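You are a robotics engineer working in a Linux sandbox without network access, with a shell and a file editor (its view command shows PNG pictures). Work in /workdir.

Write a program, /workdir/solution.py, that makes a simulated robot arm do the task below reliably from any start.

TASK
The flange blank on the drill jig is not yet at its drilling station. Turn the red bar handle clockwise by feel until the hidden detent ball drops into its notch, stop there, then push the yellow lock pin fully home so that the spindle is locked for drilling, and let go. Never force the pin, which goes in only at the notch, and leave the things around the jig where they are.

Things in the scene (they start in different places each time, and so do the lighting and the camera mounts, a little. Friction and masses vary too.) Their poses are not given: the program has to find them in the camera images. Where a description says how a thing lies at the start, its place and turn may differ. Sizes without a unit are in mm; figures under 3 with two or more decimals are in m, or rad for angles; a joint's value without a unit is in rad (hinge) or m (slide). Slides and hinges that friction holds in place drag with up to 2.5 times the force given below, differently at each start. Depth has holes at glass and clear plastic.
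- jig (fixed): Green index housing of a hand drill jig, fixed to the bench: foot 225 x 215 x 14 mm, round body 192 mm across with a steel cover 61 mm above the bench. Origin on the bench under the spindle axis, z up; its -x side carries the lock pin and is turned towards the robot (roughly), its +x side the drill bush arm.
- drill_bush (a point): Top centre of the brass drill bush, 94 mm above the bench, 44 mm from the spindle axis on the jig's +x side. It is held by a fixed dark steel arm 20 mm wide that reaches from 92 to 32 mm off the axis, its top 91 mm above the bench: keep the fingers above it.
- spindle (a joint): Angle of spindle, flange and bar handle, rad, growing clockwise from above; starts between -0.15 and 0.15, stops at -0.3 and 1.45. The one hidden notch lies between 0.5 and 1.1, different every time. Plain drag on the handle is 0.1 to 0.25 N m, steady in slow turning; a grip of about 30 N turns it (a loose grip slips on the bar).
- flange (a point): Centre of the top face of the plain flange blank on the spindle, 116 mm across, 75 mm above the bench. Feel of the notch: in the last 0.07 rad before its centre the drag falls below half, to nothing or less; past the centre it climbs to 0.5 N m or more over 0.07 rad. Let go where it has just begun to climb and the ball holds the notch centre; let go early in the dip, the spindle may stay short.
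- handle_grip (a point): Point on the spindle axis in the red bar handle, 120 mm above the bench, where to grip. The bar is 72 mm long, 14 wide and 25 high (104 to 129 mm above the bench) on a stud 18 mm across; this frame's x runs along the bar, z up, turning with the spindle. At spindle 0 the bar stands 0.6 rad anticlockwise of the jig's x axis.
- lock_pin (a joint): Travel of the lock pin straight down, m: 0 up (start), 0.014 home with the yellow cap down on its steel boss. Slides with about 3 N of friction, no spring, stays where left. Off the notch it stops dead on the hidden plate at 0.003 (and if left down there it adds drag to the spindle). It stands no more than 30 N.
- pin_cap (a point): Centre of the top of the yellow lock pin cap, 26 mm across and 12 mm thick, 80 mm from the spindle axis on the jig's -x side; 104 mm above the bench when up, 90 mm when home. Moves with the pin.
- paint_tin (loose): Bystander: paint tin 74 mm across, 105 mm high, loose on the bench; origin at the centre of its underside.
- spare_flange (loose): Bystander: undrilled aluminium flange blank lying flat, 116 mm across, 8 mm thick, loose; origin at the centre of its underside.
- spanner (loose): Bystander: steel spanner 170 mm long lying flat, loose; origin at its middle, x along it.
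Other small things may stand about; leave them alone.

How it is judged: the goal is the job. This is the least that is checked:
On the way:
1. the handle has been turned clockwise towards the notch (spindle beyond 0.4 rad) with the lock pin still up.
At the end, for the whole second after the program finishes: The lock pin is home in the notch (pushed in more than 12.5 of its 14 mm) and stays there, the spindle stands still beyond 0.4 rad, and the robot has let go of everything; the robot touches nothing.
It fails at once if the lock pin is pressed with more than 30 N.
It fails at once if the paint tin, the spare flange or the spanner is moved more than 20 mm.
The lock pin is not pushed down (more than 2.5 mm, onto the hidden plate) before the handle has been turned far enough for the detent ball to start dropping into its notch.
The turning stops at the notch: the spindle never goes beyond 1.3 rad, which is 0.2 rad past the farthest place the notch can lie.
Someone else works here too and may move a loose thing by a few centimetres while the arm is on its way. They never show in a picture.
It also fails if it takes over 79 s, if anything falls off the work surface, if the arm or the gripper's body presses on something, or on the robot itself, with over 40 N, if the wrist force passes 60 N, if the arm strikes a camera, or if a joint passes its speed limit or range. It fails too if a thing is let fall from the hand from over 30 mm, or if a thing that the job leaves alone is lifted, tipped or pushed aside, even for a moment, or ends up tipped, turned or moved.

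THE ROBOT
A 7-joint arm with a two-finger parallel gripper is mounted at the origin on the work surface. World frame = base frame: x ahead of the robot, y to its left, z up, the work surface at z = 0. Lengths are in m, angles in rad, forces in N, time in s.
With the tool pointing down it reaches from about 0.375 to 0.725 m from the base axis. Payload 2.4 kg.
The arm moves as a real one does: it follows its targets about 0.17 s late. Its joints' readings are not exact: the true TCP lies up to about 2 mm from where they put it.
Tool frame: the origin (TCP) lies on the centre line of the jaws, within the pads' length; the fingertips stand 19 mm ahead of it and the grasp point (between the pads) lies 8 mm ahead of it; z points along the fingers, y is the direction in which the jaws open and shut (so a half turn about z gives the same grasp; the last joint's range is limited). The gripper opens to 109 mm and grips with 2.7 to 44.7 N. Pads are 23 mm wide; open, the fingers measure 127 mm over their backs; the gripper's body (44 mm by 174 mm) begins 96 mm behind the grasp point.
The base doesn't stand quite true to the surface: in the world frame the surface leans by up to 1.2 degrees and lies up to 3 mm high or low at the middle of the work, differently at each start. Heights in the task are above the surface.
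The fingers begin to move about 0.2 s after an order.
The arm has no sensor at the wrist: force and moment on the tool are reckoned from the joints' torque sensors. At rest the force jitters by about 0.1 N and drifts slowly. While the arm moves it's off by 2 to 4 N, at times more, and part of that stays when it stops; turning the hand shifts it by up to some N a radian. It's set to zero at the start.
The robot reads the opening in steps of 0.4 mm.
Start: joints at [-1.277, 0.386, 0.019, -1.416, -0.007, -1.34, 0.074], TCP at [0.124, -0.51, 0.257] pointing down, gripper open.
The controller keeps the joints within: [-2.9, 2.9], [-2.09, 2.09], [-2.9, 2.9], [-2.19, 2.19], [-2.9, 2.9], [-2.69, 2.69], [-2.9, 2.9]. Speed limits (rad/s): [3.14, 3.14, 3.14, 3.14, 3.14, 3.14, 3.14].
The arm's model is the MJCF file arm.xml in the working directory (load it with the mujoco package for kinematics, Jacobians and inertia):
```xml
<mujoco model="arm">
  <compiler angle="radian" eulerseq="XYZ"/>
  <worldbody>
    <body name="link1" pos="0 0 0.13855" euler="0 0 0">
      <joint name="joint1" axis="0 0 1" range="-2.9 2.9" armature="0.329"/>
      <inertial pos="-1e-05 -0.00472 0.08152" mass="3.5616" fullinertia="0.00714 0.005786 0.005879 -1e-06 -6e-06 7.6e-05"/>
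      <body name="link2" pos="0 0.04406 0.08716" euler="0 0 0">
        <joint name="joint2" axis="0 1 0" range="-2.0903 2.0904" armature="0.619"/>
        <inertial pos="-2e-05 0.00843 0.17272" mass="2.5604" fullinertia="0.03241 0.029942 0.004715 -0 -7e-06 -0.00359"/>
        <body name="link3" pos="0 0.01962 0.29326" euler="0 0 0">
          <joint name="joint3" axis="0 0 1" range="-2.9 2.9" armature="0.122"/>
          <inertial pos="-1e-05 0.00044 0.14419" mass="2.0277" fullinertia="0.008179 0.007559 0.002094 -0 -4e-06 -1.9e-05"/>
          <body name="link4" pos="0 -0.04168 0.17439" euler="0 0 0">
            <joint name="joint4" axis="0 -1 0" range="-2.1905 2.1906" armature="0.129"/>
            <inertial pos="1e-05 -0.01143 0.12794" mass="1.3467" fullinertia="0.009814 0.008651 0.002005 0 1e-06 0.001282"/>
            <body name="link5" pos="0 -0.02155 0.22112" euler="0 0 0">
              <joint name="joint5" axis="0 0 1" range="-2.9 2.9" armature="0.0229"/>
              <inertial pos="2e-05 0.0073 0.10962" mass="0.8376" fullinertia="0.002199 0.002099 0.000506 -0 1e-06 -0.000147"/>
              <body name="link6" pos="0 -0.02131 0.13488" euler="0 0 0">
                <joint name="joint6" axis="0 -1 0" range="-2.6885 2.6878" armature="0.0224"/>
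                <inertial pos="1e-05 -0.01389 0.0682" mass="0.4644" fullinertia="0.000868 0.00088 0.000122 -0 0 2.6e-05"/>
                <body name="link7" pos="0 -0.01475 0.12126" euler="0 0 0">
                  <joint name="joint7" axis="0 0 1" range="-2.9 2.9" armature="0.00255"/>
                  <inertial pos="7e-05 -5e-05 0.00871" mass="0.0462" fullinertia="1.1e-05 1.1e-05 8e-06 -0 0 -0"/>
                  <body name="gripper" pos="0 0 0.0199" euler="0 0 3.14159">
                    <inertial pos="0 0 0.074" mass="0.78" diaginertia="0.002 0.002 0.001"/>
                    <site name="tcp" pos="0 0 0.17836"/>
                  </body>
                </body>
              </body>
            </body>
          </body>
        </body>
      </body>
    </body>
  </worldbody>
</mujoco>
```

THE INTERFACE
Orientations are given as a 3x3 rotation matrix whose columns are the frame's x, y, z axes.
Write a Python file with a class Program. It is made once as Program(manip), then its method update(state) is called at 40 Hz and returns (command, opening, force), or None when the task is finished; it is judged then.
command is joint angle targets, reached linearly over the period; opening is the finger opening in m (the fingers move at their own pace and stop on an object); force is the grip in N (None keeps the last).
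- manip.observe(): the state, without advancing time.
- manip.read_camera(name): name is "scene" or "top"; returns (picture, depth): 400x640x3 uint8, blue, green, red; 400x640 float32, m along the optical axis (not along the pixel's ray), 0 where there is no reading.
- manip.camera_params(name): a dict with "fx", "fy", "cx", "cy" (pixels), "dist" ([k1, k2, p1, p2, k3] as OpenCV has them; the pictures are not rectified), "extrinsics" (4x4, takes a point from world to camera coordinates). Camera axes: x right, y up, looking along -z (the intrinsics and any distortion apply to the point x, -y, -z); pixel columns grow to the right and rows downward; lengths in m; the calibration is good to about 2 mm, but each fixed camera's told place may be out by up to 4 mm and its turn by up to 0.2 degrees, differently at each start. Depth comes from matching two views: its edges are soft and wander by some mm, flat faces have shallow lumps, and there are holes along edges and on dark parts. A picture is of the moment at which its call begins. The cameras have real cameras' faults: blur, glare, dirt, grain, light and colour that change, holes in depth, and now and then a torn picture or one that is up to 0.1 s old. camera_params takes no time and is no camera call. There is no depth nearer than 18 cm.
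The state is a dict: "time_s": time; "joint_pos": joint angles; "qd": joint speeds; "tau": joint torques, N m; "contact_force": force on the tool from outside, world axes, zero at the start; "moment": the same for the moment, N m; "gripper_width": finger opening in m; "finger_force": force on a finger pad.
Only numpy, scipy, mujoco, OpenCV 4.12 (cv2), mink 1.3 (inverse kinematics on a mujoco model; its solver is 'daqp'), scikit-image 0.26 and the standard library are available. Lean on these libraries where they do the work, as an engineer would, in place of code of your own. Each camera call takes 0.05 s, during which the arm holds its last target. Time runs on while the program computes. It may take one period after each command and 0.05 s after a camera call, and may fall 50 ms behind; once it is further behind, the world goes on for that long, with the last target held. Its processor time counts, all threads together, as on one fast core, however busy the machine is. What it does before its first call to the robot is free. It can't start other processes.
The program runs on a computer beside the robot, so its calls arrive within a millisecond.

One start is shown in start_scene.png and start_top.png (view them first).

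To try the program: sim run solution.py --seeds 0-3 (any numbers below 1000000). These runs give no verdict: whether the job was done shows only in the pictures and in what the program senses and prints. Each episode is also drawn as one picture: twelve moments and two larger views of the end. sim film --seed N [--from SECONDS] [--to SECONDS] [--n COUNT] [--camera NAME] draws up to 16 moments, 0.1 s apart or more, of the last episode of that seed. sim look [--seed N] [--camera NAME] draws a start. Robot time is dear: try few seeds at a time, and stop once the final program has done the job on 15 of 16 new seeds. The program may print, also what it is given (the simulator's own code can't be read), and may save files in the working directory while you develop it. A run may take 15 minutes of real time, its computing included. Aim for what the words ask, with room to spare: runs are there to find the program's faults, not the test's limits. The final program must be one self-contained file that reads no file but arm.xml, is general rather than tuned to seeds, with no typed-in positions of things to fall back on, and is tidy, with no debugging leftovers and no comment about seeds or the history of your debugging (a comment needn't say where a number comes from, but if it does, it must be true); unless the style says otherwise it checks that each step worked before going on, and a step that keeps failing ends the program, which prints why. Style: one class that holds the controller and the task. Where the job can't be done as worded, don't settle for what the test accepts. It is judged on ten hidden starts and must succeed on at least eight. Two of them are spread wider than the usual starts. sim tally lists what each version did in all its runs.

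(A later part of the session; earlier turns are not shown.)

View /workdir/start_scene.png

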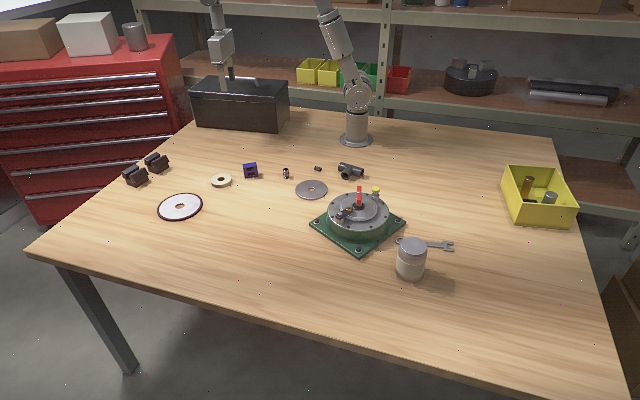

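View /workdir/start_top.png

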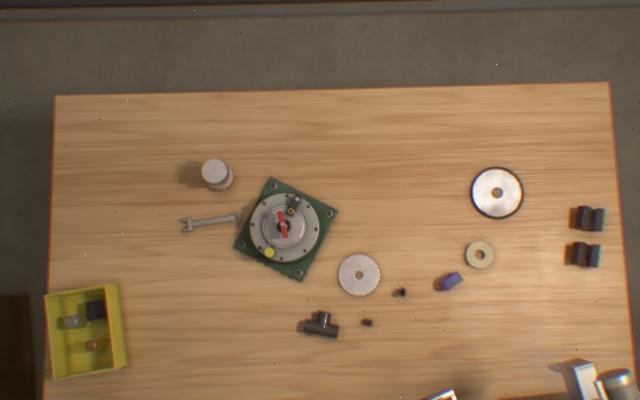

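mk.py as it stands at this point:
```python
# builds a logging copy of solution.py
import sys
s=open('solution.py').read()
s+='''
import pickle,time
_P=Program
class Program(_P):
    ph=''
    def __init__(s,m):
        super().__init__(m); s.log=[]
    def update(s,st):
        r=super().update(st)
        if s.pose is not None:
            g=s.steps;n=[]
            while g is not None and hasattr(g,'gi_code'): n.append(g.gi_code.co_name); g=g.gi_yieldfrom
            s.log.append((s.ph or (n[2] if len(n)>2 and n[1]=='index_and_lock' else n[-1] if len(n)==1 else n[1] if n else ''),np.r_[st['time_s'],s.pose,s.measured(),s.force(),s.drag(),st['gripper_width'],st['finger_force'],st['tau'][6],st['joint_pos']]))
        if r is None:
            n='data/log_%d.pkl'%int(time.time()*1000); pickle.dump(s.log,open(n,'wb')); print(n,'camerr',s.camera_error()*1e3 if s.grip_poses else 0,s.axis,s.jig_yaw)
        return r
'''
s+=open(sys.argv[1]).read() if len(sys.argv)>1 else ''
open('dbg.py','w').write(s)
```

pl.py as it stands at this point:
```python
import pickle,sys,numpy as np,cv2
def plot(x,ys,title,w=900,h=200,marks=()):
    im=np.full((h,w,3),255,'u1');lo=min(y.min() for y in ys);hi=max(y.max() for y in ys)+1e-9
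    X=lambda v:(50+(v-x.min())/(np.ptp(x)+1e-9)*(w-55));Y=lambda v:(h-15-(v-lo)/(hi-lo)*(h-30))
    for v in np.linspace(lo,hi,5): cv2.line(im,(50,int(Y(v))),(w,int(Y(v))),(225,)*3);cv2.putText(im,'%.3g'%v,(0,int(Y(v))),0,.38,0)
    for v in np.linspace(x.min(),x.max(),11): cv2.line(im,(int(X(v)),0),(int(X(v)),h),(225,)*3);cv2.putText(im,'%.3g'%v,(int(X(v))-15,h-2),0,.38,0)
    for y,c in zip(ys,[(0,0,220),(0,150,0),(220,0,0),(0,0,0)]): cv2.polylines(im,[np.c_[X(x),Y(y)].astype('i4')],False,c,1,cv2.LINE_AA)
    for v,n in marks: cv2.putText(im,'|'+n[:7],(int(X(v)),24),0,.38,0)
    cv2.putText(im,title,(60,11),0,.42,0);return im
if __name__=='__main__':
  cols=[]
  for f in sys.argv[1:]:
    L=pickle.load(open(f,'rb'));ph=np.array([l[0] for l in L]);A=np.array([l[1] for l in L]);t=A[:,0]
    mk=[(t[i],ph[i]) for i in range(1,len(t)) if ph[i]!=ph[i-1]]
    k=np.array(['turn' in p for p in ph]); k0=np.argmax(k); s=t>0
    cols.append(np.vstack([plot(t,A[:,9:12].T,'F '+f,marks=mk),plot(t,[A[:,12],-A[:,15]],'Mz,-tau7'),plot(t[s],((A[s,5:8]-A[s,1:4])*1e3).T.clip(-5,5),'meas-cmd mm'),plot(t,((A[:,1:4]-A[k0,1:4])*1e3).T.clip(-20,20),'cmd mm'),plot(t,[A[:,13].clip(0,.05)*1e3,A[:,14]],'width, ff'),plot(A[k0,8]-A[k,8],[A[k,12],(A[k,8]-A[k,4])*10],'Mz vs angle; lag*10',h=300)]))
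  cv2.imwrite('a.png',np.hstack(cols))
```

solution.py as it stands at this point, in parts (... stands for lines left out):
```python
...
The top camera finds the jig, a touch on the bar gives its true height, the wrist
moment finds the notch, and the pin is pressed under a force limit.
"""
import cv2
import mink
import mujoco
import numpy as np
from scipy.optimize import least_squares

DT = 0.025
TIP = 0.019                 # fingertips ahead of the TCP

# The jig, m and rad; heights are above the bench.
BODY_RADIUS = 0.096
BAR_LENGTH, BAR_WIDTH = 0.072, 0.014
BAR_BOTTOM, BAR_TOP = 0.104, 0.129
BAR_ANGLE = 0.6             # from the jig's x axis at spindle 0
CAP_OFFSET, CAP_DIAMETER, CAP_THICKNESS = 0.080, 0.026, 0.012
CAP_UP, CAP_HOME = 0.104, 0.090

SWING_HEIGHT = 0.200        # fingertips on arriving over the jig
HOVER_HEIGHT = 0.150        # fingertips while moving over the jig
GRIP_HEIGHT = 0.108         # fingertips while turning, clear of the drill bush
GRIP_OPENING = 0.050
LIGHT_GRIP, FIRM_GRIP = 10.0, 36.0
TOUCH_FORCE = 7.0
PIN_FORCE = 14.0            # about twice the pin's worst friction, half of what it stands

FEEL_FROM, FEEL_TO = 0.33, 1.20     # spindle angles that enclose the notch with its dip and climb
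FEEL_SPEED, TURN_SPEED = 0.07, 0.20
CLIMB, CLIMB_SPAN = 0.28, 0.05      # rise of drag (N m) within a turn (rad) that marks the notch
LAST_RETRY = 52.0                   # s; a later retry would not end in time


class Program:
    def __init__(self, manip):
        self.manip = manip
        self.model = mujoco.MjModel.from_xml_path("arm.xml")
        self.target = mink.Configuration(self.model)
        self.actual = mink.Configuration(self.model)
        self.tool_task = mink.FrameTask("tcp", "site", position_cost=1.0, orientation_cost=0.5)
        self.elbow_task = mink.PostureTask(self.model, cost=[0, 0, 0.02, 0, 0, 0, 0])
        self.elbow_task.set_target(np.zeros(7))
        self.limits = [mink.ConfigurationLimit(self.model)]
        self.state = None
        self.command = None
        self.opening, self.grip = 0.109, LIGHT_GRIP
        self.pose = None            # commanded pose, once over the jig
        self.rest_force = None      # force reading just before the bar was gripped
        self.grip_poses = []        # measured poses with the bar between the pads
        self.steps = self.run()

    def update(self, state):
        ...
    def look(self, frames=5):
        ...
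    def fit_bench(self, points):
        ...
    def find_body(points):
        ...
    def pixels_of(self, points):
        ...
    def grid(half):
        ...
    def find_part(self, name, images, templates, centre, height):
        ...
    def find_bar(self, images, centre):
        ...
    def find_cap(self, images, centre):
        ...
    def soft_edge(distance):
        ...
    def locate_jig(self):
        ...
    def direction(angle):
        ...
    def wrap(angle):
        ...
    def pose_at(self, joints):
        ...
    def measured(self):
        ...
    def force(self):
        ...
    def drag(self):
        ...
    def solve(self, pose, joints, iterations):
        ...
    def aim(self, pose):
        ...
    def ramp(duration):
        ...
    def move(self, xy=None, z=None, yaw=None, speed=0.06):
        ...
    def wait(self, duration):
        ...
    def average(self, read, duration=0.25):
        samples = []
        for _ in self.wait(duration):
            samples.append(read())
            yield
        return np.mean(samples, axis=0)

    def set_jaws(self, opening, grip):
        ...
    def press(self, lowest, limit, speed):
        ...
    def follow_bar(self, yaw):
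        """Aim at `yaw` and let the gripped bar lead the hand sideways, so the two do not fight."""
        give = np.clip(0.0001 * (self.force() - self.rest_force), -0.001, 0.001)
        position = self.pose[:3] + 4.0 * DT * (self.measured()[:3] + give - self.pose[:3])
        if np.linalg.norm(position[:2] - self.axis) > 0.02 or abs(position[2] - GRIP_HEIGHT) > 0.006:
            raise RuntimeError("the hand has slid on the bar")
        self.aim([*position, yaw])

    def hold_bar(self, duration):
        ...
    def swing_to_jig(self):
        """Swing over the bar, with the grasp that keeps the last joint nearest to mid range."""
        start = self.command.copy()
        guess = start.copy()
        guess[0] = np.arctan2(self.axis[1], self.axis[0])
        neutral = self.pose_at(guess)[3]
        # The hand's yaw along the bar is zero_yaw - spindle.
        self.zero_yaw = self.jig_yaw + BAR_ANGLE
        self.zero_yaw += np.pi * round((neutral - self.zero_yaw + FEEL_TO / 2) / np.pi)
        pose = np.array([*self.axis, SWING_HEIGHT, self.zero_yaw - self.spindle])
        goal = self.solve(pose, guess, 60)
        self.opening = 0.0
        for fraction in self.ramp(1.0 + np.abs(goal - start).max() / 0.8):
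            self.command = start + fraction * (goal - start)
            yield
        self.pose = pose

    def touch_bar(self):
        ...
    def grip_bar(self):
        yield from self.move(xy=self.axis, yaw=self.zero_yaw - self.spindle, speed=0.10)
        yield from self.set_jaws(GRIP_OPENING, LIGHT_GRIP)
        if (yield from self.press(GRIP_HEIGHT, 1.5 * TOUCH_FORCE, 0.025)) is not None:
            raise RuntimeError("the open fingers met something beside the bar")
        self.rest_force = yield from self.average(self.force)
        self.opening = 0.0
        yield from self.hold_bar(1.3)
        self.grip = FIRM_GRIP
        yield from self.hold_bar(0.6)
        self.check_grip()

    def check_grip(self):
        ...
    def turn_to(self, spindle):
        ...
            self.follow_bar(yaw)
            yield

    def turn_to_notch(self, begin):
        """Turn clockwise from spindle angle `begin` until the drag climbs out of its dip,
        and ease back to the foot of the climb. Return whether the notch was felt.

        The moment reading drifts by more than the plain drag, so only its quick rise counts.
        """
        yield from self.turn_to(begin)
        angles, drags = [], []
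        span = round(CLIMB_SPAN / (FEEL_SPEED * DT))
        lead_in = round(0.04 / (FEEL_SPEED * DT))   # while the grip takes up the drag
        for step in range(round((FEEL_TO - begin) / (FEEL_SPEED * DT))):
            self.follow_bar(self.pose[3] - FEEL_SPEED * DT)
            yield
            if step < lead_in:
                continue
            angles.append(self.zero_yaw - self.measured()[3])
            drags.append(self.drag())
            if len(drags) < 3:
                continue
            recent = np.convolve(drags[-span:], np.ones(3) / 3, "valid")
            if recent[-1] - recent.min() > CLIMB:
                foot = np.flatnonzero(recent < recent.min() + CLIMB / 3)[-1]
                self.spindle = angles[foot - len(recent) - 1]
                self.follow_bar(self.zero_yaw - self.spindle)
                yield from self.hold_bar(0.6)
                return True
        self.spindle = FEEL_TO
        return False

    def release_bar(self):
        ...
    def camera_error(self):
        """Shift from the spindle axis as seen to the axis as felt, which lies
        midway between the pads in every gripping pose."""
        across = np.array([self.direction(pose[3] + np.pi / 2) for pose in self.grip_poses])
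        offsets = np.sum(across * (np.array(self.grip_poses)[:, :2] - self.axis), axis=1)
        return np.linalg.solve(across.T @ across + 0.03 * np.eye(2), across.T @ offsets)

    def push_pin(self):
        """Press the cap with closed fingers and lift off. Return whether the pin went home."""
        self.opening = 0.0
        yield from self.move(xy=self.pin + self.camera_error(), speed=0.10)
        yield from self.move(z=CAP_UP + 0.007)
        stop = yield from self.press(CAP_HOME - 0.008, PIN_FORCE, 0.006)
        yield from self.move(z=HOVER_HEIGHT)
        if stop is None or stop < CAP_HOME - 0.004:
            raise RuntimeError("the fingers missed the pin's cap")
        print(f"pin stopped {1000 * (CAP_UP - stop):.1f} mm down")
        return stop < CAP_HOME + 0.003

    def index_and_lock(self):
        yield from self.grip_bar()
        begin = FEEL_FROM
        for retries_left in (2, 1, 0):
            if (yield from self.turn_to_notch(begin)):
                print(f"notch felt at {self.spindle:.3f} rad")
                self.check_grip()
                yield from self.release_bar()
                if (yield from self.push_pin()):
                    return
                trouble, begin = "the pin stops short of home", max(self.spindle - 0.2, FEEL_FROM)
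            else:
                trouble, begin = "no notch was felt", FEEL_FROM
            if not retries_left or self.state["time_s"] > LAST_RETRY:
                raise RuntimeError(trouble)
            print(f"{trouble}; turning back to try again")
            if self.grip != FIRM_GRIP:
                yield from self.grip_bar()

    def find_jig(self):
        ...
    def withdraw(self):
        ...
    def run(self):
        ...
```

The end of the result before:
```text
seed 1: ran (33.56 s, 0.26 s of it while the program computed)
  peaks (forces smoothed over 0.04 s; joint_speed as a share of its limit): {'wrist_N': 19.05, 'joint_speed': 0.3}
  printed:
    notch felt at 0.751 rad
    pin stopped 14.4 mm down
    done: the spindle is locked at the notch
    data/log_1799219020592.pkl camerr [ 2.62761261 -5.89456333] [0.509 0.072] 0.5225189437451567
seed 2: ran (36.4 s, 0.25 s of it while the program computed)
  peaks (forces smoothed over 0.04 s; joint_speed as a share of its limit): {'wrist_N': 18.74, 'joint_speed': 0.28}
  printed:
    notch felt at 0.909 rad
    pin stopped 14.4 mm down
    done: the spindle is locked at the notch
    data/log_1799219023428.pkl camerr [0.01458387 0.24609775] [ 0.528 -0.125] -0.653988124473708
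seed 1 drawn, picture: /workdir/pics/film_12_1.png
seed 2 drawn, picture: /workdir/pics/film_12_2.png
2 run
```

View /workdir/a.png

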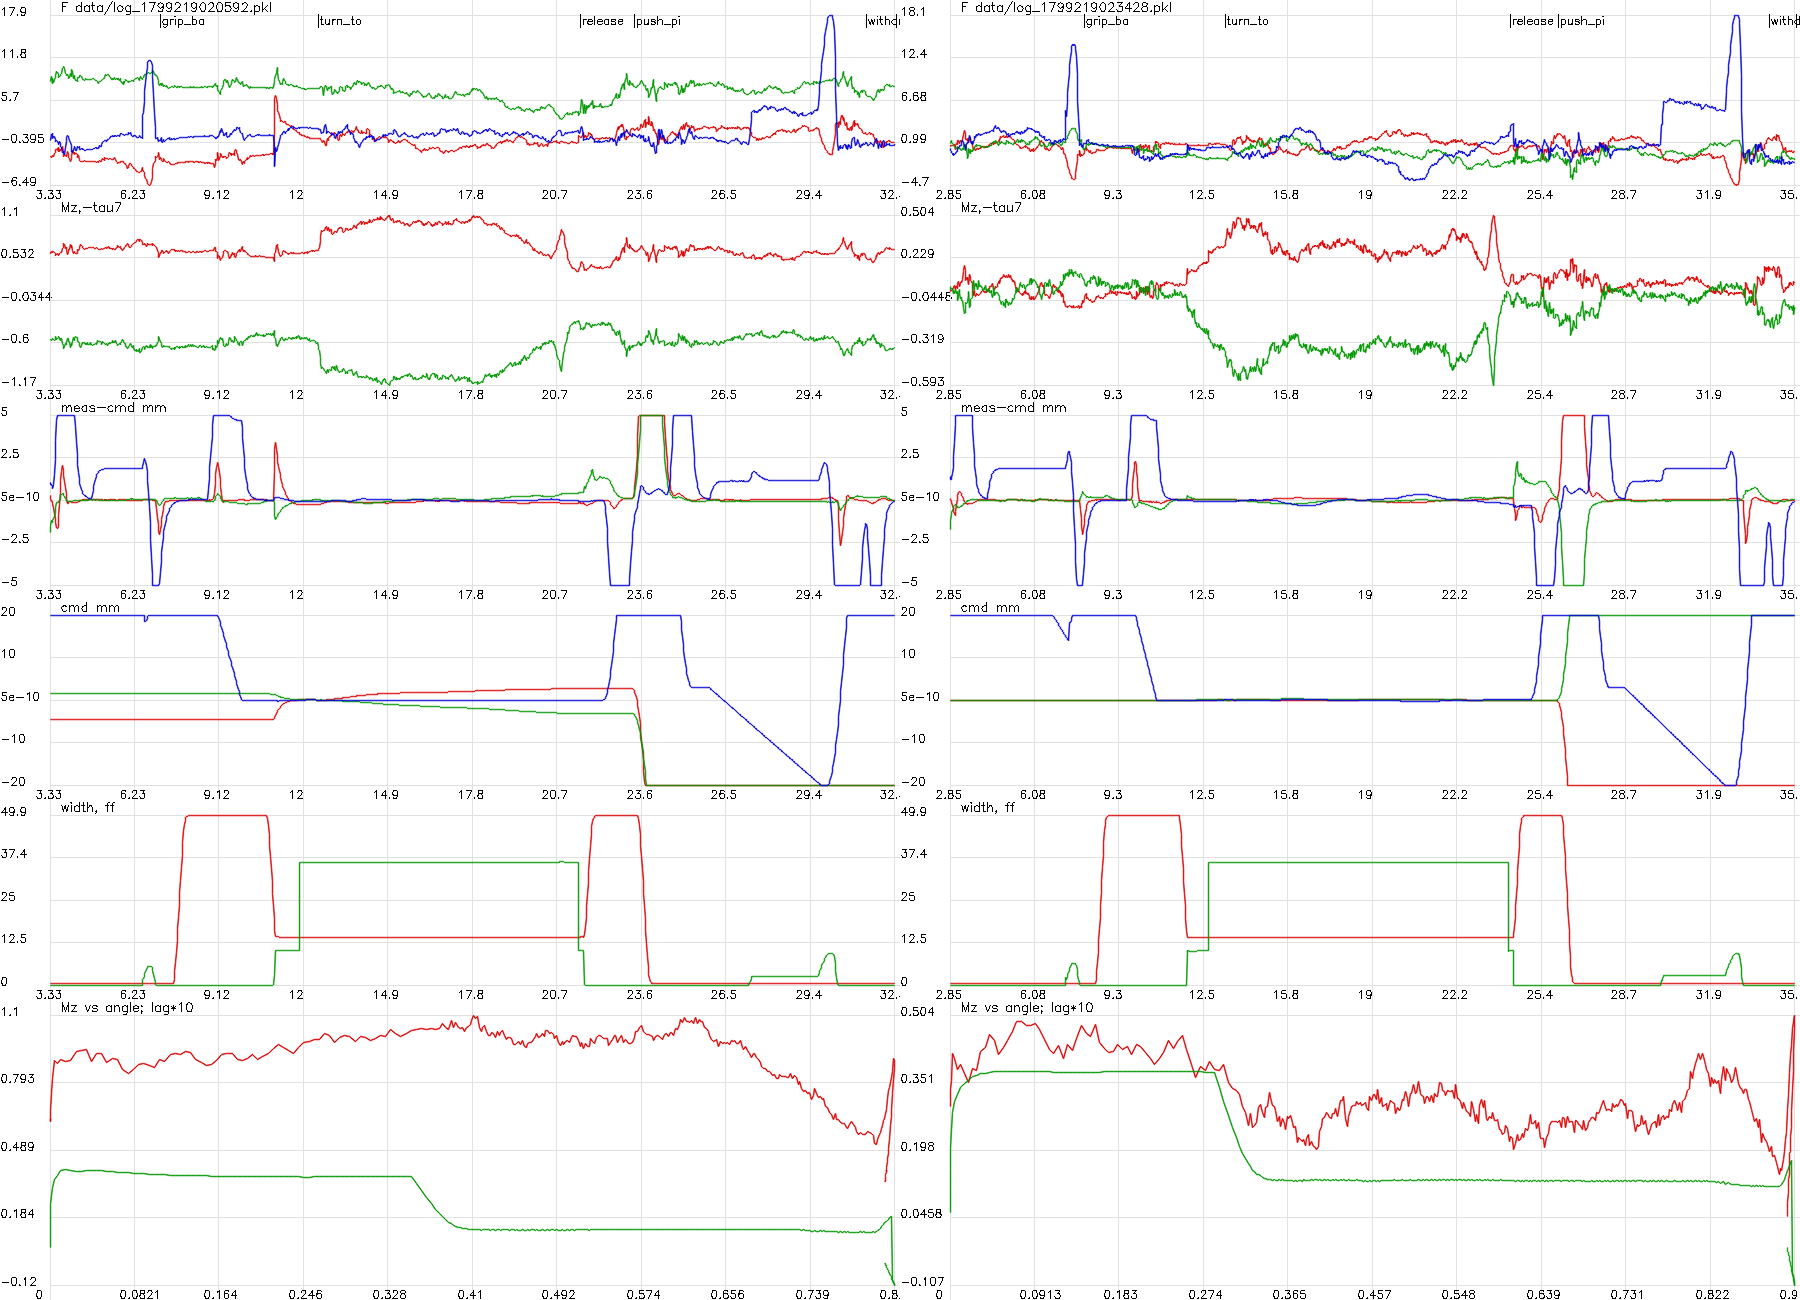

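```bash
cd /workdir; cat > mg.py <<'E'
import pickle,sys,numpy as np
for f in sys.argv[1:]:
    L=pickle.load(open(f,'rb'));A=np.array([l[1] for l in L if 'turn' in l[0]])
    v=-np.diff(A[:,4])/.025; k=np.flatnonzero((abs(v-.07)<1e-3)|(abs(v-.1)<1e-4)); B=A[k[23]:k[-1]+2]
    m=np.convolve(B[:,12],np.ones(3)/3,'valid'); lag=np.convolve(B[:,8]-B[:,4],np.ones(3)/3,'valid'); out=[]
    for n in (11,17,27):
        r=np.array([m[i]-m[max(0,i-n):i+1].min() for i in range(len(m))]); l=np.array([lag[i]-lag[max(0,i-n):i+1].min() for i in range(len(m))])
        j=np.argmax(r>.27) if r.max()>.27 else len(r)-1
        out.append('n%d noise %.3f lagnoise %.4f | det %.2f lag %.4f'%(n,r[:j-18].max(),l[:j-18].max(),r[j],l[j]))
    P=np.array([l[1] for l in L if 'push' in l[0]])
    print(f[-10:],*out,sep='  ')
E
python mg.py data/log*
```

View /workdir/pics/film_12_2.png

```text
891778.pkl  n11 noise 0.048 lagnoise 0.0011 | det 0.28 lag 0.0061  n17 noise 0.057 lagnoise 0.0014 | det 0.28 lag 0.0061  n27 noise 0.068 lagnoise 0.0015 | det 0.28 lag 0.0061
892386.pkl  n11 noise 0.099 lagnoise 0.0005 | det 0.27 lag 0.0051  n17 noise 0.107 lagnoise 0.0006 | det 0.27 lag 0.0051  n27 noise 0.115 lagnoise 0.0007 | det 0.27 lag 0.0051
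020592.pkl  n11 noise 0.080 lagnoise 0.0001 | det 0.26 lag 0.0062  n17 noise 0.082 lagnoise 0.0001 | det 0.26 lag 0.0064  n27 noise 0.086 lagnoise 0.0001 | det 0.26 lag 0.0064
023428.pkl  n11 noise 0.114 lagnoise 0.0002 | det 0.26 lag 0.0053  n17 noise 0.124 lagnoise 0.0002 | det 0.26 lag 0.0053  n27 noise 0.151 lagnoise 0.0002 | det 0.26 lag 0.0053
```

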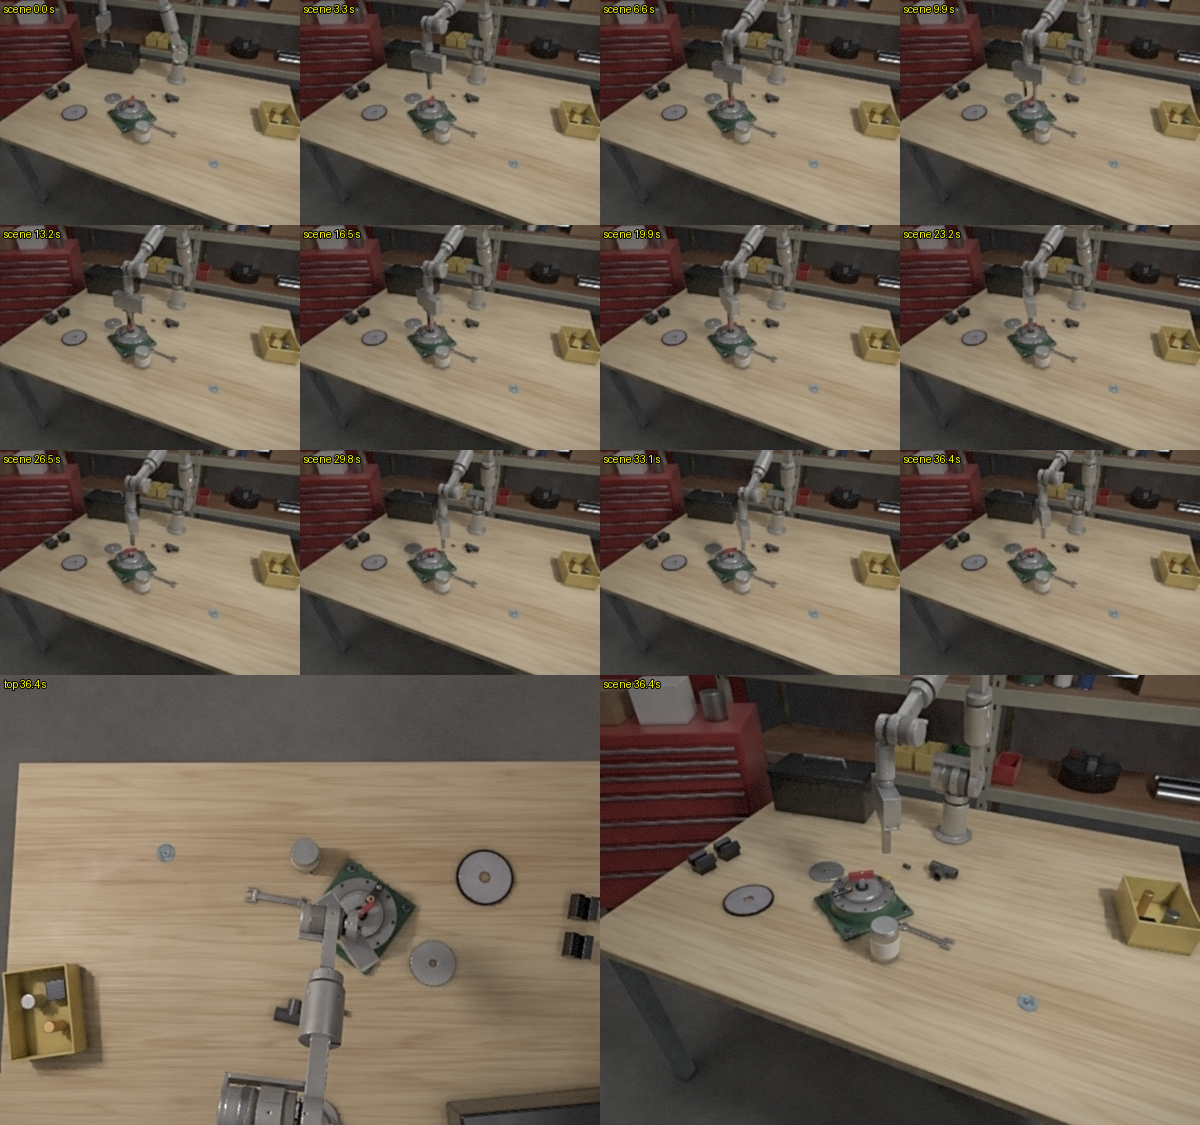

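```bash
cd /workdir; python - <<'E'
s=open('solution.py').read()
def rep(a,b):
    global s
    assert s.count(a)==1,a
    s=s.replace(a,b)
rep("""CLIMB, CLIMB_SPAN = 0.28, 0.05      # rise of drag (N m) within a turn (rad) that marks the notch
""","""CLIMB_SPAN = 0.04                   # rad of turning within which the notch must show
CLIMB_DRAG, CLIMB_LAG = 0.25, 0.0025    # rise of drag (N m) and of the wrist's lag (rad) there
""")
rep("""        The moment reading drifts by more than the plain drag, so only its quick rise counts.
""","""        The moment reading drifts by more than the plain drag, so only a quick rise counts,
        and only if it also holds the wrist back from its target.
""")
rep("angles, drags = [], []","samples = []")
a=s.index("            angles.append(");b=s.index("                self.follow_bar(self.zero_yaw - self.spindle)")
s=s[:a]+"""            yaw = self.measured()[3]
            samples.append((self.zero_yaw - yaw, self.drag(), yaw - self.pose[3]))
            if len(samples) < 3:
                continue
            angles, drags, lags = (np.convolve(column, np.ones(3) / 3, "valid")
                                   for column in np.transpose(samples[-span:]))
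            if drags[-1] - drags.min() > CLIMB_DRAG and lags[-1] - lags.min() > CLIMB_LAG:
                self.spindle = angles[drags < drags.min() + CLIMB_DRAG / 3][-1]
"""+s[b:]
a=s.index("    def push_pin");b=s.index("    def index_and_lock")
s=s[:a]+'''    def push_pin(self):
        """Press the cap with closed fingers and lift off.
        Return True if the pin went home, False if it met the hidden plate."""
        self.opening = 0.0
        yield from self.move(xy=self.pin + self.camera_error(), speed=0.10)
        for _ in range(2):
            yield from self.move(z=CAP_UP + 0.007)
            stop = yield from self.press(CAP_HOME - 0.008, PIN_FORCE, 0.006)
            yield from self.move(z=HOVER_HEIGHT)
            if stop is None or stop < CAP_HOME - 0.004:
                raise RuntimeError("the fingers missed the pin's cap")
            print(f"pin stopped {1000 * (CAP_UP - stop):.1f} mm down")
            if stop < CAP_HOME + 0.001:
                return True
            if stop > CAP_BLOCKED - 0.002:
                return False
        raise RuntimeError("the pin has entered its hole but sticks short of home")

'''+s[b:]
rep("CAP_UP, CAP_HOME = 0.104, 0.090","CAP_UP, CAP_BLOCKED, CAP_HOME = 0.104, 0.101, 0.090")
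rep('"the pin stops short of home"','"the pin meets the hidden plate"')
rep("""        self.pose = None            # commanded""","""        self.camera = self.intrinsics = None
        self.bench_origin = self.bench_axes = None
        self.axis = self.pin = None     # (x, y) as seen, in the bench frame
        self.jig_yaw = self.spindle = None
        self.zero_yaw = None        # the hand's yaw along the bar is zero_yaw - spindle
        self.pose = None            # commanded""")
rep("        # The hand's yaw along the bar is zero_yaw - spindle.\n","")
rep("from scipy.optimize","from scipy.optimize")
open('solution.py','w').write(s)
E
cat > fault.py <<'E'
_Q=Program
class Program(_Q):
    n=0
    def turn_to_notch(s,b):
        global CLIMB_DRAG
        s.n+=1
        if s.jig_yaw>0:   # miss the notch once
            CLIMB_DRAG=9 if s.n==1 else .25
            return (yield from super().turn_to_notch(b))
        r=yield from super().turn_to_notch(b)
        if s.n==1:        # leave the spindle off the notch once
            s.spindle+=0.14; yield from s.turn_to(s.spindle); yield from s.hold_bar(.5)
        return r
E
python mk.py fault.py; sim run dbg.py --seeds 0,3; python pl.py $(ls data/log*|tail -2)
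```

View /workdir/a.png

```text
seed 0: ran (52.83 s, 0.23 s of it while the program computed)
  peaks (forces smoothed over 0.04 s; joint_speed as a share of its limit): {'wrist_N': 16.29, 'joint_speed': 0.31}
  printed:
    no notch was felt; turning back to try again
    notch felt at 0.884 rad
    pin stopped 14.6 mm down
    done: the spindle is locked at the notch
    data/log_1799219109932.pkl camerr [ 1.52010949 -0.44266095] [0.561 0.063] 0.17393568946499555
seed 3: ran (53.6 s, 0.25 s of it while the program computed)
  peaks (forces smoothed over 0.04 s; joint_speed as a share of its limit): {'wrist_N': 16.13, 'joint_speed': 0.27}
  printed:
    notch felt at 0.887 rad
    pin stopped 3.5 mm down
    the pin meets the hidden plate; turning back to try again
    notch felt at 0.742 rad
    pin stopped 14.4 mm down
    done: the spindle is locked at the notch
    data/log_1799219109819.pkl camerr [0.30542367 4.2091816 ] [ 0.591 -0.137] -0.4050623829044516
seed 0 drawn, picture: /workdir/pics/film_14_0.png
seed 3 drawn, picture: /workdir/pics/film_14_3.png
2 run
```

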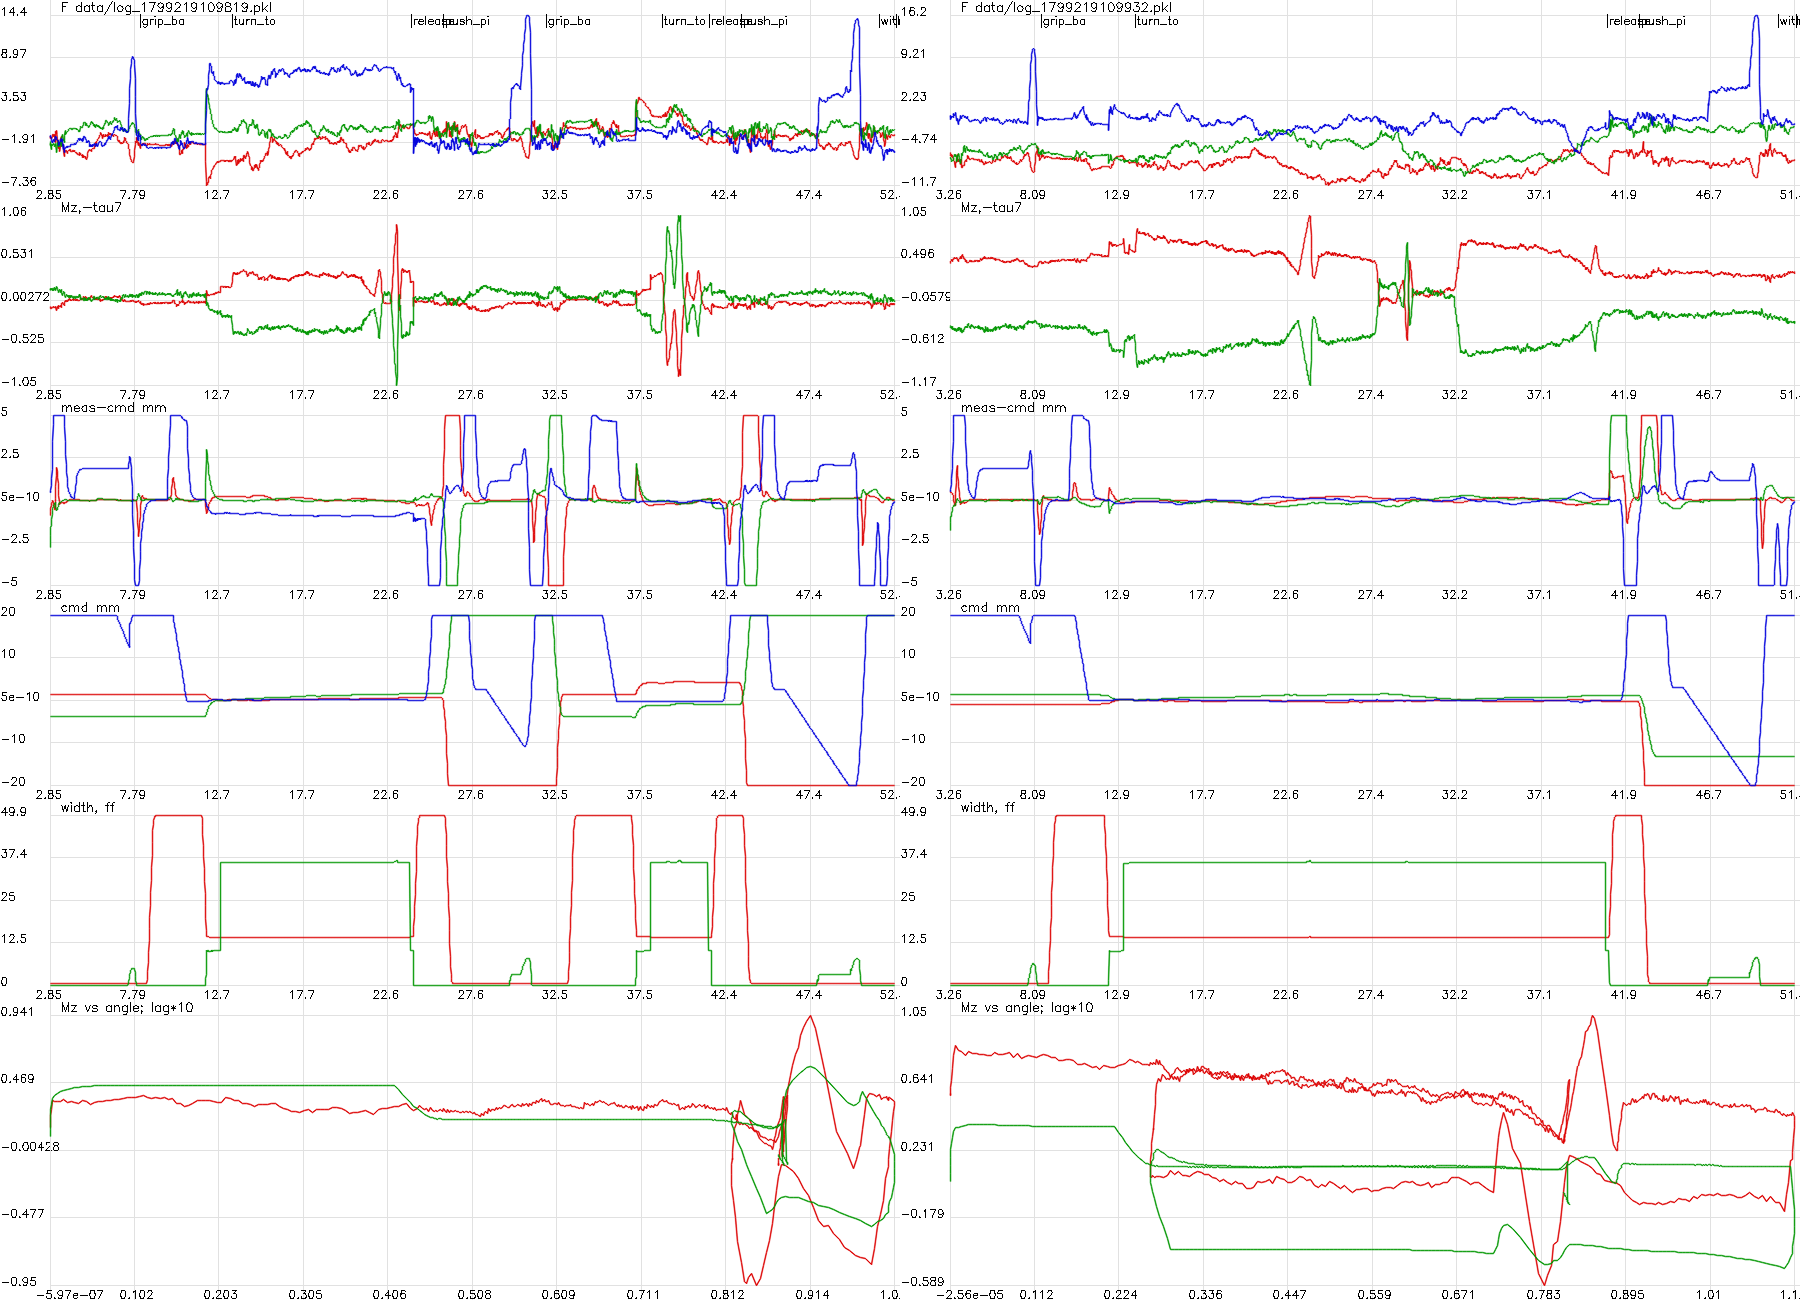

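```bash
cd /workdir; python - <<'E'
s=open('solution.py').read()
def rep(a,b):
    global s
    assert s.count(a)==1,a
    s=s.replace(a,b)
rep("        give = np.clip(0.0001 * (self.force() - self.rest_force), -0.001, 0.001)\n","")
rep(" + give - "," - ")
rep("        self.rest_force = yield from self.average(self.force)\n","")
rep("        self.rest_force = None      # force reading just before the bar was gripped\n","")
rep("self.spindle - 0.2,","self.spindle - 0.25,")
rep("lead the hand sideways,","lead the hand's position,")
open('solution.py','w').write(s)
E
cat > rel.py <<'E'
import pickle,sys,numpy as np
for f in sys.argv[1:]:
    L=pickle.load(open(f,'rb'));A=np.array([l[1] for l in L if 'release' in l[0]])
    print(f[-10:],'kick mm',np.abs(A[:,5:7]-A[0,5:7]).max(0)*1e3,'dF',A[28:,9:12].mean(0)-A[0,9:12])
E
python rel.py $(ls data/log*|tail -4); python mk.py; sim run dbg.py --seeds 0,3,4,5; python pl.py $(ls data/log*|tail -2); python rel.py $(ls data/log*|tail -4); python mg.py $(ls data/log*|tail -4)
```

View /workdir/a.png

```text
020592.pkl kick mm [0.31316925 1.4260436 ] dF [ 1.07039298  2.2254291  -1.07662564]
023428.pkl kick mm [1.4500126  2.15399336] dF [ 0.51164252  0.3317277  -1.35374745]
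109819.pkl kick mm [3.64050353 3.06268066] dF [-1.20642904 -0.67190409 -7.02050821]
109932.pkl kick mm [1.69720111 7.51721438] dF [3.41310806 1.44695617 0.80289891]
seed 0: ran (35.78 s, 0.23 s of it while the program computed)
  peaks (forces smoothed over 0.04 s; joint_speed as a share of its limit): {'wrist_N': 17.14, 'joint_speed': 0.31}
  printed:
    notch felt at 0.890 rad
    pin stopped 14.6 mm down
    done: the spindle is locked at the notch
    data/log_1799219159768.pkl camerr [ 1.48642461 -0.47907864] [0.561 0.063] 0.17393568946499555
seed 3: ran (34.7 s, 0.25 s of it while the program computed)
  peaks (forces smoothed over 0.04 s; joint_speed as a share of its limit): {'wrist_N': 16.36, 'joint_speed': 0.27}
  printed:
    notch felt at 0.749 rad
    pin stopped 14.4 mm down
    done: the spindle is locked at the notch
    data/log_1799219159304.pkl camerr [0.2942052  4.20721409] [ 0.591 -0.137] -0.4050623829044516
seed 4: ran (32.31 s, 0.26 s of it while the program computed)
  peaks (forces smoothed over 0.04 s; joint_speed as a share of its limit): {'wrist_N': 17.51, 'joint_speed': 0.3}
  printed:
    notch felt at 0.724 rad
    pin stopped 14.5 mm down
    done: the spindle is locked at the notch
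    data/log_1799219156806.pkl camerr [ 1.79861619 -1.59913095] [0.552 0.025] -0.16097142619735852
seed 5: ran (33.96 s, 0.26 s of it while the program computed)
  peaks (forces smoothed over 0.04 s; joint_speed as a share of its limit): {'wrist_N': 16.9, 'joint_speed': 0.29}
  printed:
    notch felt at 0.737 rad
    pin stopped 14.4 mm down
    done: the spindle is locked at the notch
    data/log_1799219157898.pkl camerr [-0.80747388  0.25750721] [ 0.653 -0.025] -0.31115357303747665
seed 0 drawn, picture: /workdir/pics/film_18_0.png
seed 3 drawn, picture: /workdir/pics/film_18_3.png
seed 4 drawn, picture: /workdir/pics/film_18_4.png
seed 5 drawn, picture: /workdir/pics/film_18_5.png
4 run
156806.pkl kick mm [0.83789866 1.4528077 ] dF [-0.23925368  1.25541095 -4.84516237]
157898.pkl kick mm [1.75164019 0.96581449] dF [ 2.19643265  1.42258033 -7.68144449]
159304.pkl kick mm [1.83623611 0.39549491] dF [  2.44496367  -0.09310578 -11.50653539]
159768.pkl kick mm [2.57432233 1.59471659] dF [ 0.46060403 -0.98722176 -7.41615329]
156806.pkl  n11 noise 0.069 lagnoise 0.0001 | det 0.23 lag 0.0046  n17 noise 0.073 lagnoise 0.0001 | det 0.23 lag 0.0046  n27 noise 0.081 lagnoise 0.0001 | det 0.23 lag 0.0046
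157898.pkl  n11 noise 0.189 lagnoise 0.0001 | det 0.21 lag 0.0034  n17 noise 0.237 lagnoise 0.0001 | det 0.21 lag 0.0034  n27 noise 0.243 lagnoise 0.0002 | det 0.21 lag 0.0034
159304.pkl  n11 noise 0.054 lagnoise 0.0001 | det 0.25 lag 0.0049  n17 noise 0.064 lagnoise 0.0001 | det 0.25 lag 0.0049  n27 noise 0.071 lagnoise 0.0001 | det 0.25 lag 0.0049
159768.pkl  n11 noise 0.042 lagnoise 0.0002 | det 0.23 lag 0.0075  n17 noise 0.050 lagnoise 0.0002 | det 0.23 lag 0.0075  n27 noise 0.060 lagnoise 0.0002 | det 0.23 lag 0.0075
```

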